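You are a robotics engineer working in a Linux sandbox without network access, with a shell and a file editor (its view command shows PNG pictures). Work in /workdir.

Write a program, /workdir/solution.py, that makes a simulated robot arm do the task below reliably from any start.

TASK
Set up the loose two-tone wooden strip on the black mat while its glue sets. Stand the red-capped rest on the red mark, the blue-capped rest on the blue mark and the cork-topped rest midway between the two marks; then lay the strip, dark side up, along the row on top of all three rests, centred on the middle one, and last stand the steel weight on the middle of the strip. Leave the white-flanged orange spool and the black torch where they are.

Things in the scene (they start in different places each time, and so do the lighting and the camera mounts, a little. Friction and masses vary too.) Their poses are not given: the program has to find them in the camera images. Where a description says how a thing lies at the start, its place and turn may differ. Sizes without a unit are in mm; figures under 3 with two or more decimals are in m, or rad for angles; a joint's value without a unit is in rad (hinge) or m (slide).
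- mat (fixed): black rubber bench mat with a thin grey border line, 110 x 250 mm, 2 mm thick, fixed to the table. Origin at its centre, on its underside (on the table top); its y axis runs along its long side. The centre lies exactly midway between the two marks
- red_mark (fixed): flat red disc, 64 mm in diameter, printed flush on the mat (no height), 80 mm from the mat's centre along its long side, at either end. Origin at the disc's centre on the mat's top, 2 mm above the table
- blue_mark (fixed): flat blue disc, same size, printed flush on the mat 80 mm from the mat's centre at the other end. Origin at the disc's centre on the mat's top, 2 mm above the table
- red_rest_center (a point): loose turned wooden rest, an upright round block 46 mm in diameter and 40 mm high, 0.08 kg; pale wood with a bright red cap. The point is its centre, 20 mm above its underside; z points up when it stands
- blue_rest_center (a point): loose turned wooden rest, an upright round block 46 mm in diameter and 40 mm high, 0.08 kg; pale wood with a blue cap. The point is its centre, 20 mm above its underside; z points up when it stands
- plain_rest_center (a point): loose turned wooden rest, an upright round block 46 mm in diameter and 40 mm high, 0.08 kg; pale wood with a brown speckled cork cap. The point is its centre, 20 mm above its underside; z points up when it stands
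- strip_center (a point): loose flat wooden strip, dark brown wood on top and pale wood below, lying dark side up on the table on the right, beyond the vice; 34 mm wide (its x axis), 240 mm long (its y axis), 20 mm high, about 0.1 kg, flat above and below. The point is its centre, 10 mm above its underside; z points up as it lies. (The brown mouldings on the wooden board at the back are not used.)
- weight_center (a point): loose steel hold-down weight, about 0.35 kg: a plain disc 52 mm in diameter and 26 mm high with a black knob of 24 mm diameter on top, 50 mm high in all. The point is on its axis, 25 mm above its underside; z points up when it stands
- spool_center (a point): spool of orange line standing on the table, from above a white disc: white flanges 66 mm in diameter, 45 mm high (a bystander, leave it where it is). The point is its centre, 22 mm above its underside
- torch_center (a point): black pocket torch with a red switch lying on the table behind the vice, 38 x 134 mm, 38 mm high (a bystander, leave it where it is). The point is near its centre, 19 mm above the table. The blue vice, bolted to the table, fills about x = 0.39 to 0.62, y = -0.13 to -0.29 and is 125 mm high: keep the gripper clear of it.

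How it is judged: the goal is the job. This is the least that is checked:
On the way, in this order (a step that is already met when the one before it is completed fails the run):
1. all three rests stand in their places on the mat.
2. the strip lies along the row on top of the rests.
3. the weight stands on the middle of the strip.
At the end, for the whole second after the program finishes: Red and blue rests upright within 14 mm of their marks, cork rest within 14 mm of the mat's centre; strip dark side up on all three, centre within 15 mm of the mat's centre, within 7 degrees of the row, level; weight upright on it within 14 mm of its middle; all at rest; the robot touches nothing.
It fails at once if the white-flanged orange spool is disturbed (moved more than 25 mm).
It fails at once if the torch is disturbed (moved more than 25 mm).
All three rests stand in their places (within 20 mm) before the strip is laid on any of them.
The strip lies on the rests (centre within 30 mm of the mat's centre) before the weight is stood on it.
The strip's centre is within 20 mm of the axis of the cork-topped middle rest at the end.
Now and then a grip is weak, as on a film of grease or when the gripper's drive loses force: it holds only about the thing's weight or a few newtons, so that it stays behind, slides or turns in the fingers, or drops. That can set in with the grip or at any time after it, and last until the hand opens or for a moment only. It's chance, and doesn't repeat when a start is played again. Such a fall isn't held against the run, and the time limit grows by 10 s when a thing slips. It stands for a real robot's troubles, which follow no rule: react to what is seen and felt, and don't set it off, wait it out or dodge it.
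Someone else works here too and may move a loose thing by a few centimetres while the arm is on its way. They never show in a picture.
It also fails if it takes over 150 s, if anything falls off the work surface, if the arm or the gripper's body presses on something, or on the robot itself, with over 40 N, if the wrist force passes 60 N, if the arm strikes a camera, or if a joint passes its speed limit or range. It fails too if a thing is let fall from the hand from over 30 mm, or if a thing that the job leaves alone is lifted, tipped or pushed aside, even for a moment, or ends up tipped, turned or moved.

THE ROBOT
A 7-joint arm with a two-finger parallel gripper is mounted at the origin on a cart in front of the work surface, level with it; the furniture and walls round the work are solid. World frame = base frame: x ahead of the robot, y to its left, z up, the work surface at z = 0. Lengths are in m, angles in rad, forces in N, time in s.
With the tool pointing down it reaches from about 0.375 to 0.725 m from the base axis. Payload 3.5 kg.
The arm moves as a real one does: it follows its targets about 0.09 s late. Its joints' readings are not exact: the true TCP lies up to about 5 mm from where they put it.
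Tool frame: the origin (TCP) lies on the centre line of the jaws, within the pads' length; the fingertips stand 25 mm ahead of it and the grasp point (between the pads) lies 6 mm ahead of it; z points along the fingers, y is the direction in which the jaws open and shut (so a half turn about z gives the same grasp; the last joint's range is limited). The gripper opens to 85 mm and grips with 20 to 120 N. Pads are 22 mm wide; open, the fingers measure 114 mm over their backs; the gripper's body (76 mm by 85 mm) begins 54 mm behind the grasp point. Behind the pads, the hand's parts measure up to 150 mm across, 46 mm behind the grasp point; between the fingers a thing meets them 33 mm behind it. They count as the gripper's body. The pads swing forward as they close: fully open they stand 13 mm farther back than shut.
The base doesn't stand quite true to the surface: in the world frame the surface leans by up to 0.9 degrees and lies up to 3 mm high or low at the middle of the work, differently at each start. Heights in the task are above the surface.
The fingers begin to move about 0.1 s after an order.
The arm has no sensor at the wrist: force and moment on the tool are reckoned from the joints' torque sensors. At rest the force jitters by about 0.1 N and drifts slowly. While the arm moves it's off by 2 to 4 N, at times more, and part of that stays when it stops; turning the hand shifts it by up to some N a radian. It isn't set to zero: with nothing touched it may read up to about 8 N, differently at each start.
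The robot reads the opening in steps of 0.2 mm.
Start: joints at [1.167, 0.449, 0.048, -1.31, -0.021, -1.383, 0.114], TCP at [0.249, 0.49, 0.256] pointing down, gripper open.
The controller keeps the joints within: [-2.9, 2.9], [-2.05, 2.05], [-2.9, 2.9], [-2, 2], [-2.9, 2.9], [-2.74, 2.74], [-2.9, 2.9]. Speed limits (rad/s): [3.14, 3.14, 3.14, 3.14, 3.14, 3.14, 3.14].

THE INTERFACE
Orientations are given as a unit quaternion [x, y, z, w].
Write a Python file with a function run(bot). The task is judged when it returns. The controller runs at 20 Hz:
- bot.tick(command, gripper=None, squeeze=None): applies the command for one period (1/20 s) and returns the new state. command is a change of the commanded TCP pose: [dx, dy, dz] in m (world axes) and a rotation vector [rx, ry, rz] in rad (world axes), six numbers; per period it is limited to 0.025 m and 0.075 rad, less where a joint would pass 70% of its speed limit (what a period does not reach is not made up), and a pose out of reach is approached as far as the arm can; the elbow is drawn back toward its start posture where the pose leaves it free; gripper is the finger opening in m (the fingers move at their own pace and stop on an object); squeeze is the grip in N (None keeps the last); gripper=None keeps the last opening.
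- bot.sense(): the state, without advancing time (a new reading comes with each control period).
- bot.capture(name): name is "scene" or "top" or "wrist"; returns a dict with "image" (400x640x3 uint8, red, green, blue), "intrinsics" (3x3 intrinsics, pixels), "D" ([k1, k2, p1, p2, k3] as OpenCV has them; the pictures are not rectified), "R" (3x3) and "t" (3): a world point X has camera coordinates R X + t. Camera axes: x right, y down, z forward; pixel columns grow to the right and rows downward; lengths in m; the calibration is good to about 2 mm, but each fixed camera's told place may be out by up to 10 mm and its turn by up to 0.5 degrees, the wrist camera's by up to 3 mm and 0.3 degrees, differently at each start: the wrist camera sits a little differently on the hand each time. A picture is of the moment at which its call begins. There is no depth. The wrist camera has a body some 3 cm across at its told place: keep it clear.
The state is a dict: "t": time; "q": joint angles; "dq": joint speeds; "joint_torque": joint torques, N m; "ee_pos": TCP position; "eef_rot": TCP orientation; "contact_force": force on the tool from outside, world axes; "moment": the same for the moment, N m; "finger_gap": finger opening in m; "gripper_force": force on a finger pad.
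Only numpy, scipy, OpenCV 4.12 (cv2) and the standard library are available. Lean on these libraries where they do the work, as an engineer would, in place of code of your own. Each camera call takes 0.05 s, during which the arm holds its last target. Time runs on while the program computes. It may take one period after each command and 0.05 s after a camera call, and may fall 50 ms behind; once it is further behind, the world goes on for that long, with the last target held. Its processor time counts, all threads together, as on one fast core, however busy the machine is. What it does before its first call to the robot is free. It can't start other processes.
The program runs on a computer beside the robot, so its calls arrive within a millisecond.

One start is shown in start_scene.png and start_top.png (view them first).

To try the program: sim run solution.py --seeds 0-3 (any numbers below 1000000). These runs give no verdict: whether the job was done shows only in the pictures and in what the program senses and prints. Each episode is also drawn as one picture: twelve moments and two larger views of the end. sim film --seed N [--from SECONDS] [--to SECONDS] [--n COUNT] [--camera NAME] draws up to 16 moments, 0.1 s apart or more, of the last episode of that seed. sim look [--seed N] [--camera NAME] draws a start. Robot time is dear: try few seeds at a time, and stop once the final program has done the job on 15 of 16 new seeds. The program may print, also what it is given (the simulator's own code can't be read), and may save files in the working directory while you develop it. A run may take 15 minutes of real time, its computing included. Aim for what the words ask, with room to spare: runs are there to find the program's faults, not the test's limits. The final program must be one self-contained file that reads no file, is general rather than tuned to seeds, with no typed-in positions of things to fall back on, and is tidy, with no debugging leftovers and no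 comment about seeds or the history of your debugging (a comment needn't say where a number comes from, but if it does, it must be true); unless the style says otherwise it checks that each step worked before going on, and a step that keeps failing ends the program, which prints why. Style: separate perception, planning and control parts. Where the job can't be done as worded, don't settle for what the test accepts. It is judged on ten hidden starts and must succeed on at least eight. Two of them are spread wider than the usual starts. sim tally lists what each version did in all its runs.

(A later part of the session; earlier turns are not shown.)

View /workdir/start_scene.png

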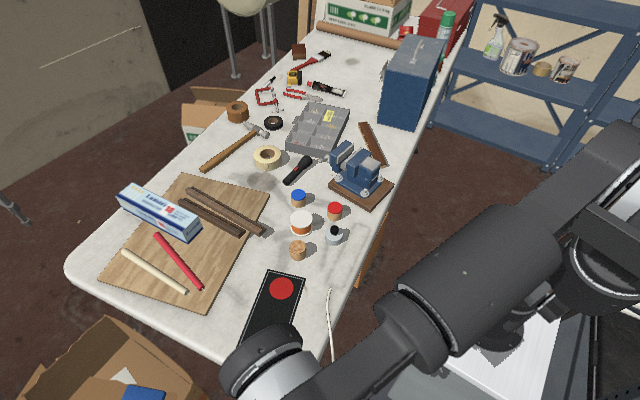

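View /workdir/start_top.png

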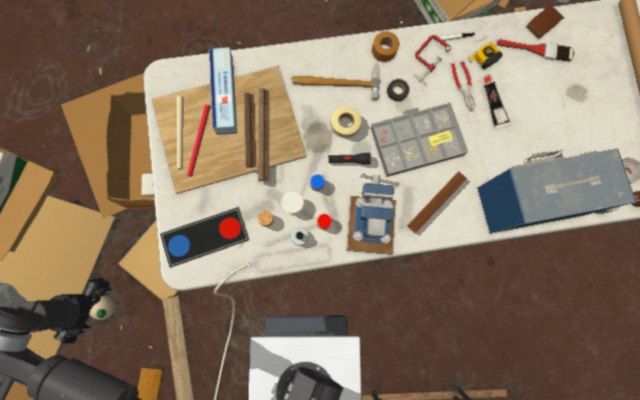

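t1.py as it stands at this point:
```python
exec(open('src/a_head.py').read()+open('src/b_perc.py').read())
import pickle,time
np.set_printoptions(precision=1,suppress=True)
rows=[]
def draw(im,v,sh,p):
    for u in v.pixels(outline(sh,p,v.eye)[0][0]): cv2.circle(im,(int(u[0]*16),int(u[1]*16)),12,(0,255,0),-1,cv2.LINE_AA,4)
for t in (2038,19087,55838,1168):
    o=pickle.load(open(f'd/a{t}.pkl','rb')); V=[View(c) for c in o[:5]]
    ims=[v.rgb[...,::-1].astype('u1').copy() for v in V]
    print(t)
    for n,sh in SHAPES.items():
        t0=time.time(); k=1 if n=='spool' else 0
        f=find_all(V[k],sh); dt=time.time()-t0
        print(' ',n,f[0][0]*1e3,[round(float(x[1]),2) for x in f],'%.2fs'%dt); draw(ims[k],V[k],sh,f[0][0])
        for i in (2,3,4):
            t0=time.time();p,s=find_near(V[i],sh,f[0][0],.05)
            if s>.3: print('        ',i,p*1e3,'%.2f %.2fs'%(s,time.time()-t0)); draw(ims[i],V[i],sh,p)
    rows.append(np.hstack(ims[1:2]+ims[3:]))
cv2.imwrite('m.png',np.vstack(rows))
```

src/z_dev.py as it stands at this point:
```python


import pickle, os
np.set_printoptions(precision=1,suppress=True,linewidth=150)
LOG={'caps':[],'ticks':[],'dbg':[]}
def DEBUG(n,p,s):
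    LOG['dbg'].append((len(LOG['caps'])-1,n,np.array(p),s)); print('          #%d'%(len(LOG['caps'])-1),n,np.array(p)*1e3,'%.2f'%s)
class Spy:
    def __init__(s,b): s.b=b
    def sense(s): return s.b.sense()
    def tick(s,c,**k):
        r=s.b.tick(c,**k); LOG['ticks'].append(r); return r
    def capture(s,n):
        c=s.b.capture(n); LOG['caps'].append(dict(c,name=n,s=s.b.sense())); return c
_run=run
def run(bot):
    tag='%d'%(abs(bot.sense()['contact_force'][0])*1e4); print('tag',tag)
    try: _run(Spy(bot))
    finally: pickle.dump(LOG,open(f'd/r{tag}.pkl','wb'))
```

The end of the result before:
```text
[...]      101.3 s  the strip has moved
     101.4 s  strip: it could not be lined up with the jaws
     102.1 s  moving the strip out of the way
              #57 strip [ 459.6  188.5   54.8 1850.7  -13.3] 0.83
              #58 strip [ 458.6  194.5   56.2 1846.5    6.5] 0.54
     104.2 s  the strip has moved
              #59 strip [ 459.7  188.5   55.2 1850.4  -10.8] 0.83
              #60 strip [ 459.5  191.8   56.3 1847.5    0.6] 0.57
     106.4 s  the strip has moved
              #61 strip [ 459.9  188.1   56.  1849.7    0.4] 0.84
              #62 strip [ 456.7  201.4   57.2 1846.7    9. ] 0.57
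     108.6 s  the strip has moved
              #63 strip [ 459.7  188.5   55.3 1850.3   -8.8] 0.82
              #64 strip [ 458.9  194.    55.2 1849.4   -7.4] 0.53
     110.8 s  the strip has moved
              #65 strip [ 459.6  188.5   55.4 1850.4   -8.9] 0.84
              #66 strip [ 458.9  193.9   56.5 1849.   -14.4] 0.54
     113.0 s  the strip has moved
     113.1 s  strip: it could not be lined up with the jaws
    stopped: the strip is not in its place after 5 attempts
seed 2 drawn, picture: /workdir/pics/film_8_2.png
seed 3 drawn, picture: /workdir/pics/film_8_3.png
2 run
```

```bash
cd /workdir; cat > show.py <<'E'
import sys,pickle
exec(open('src/a_head.py').read()+open('src/b_perc.py').read())
ims=[]
for a in sys.argv[1:]:
    tag,idx=a.split(':'); L=pickle.load(open(f'd/r{tag}.pkl','rb'))
    for i in map(int,idx.split(',')):
        v=View(L['caps'][i]); im=v.rgb[...,::-1].astype('u1').copy()
        for k,n,p,s in L['dbg']:
            if k==i and n in SHAPES:
                for u in v.pixels(outline(SHAPES[n],p,v.eye)[0][0]): cv2.circle(im,(int(u[0]*16),int(u[1]*16)),12,(0,255,0),-1,cv2.LINE_AA,4)
        cv2.putText(im,f"{tag}#{i} t={L['caps'][i]['s']['t']:.1f}",(5,20),0,.6,(0,255,255),2); ims.append(im)
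while len(ims)%3: ims.append(ims[0]*0)
cv2.imwrite('m.png',np.vstack([np.hstack(ims[i:i+3]) for i in range(0,len(ims),3)]))
E
python3 show.py 2038:5,8,18,27,28,30,32,34,36,38 19087:26,28
```

View /workdir/m.png

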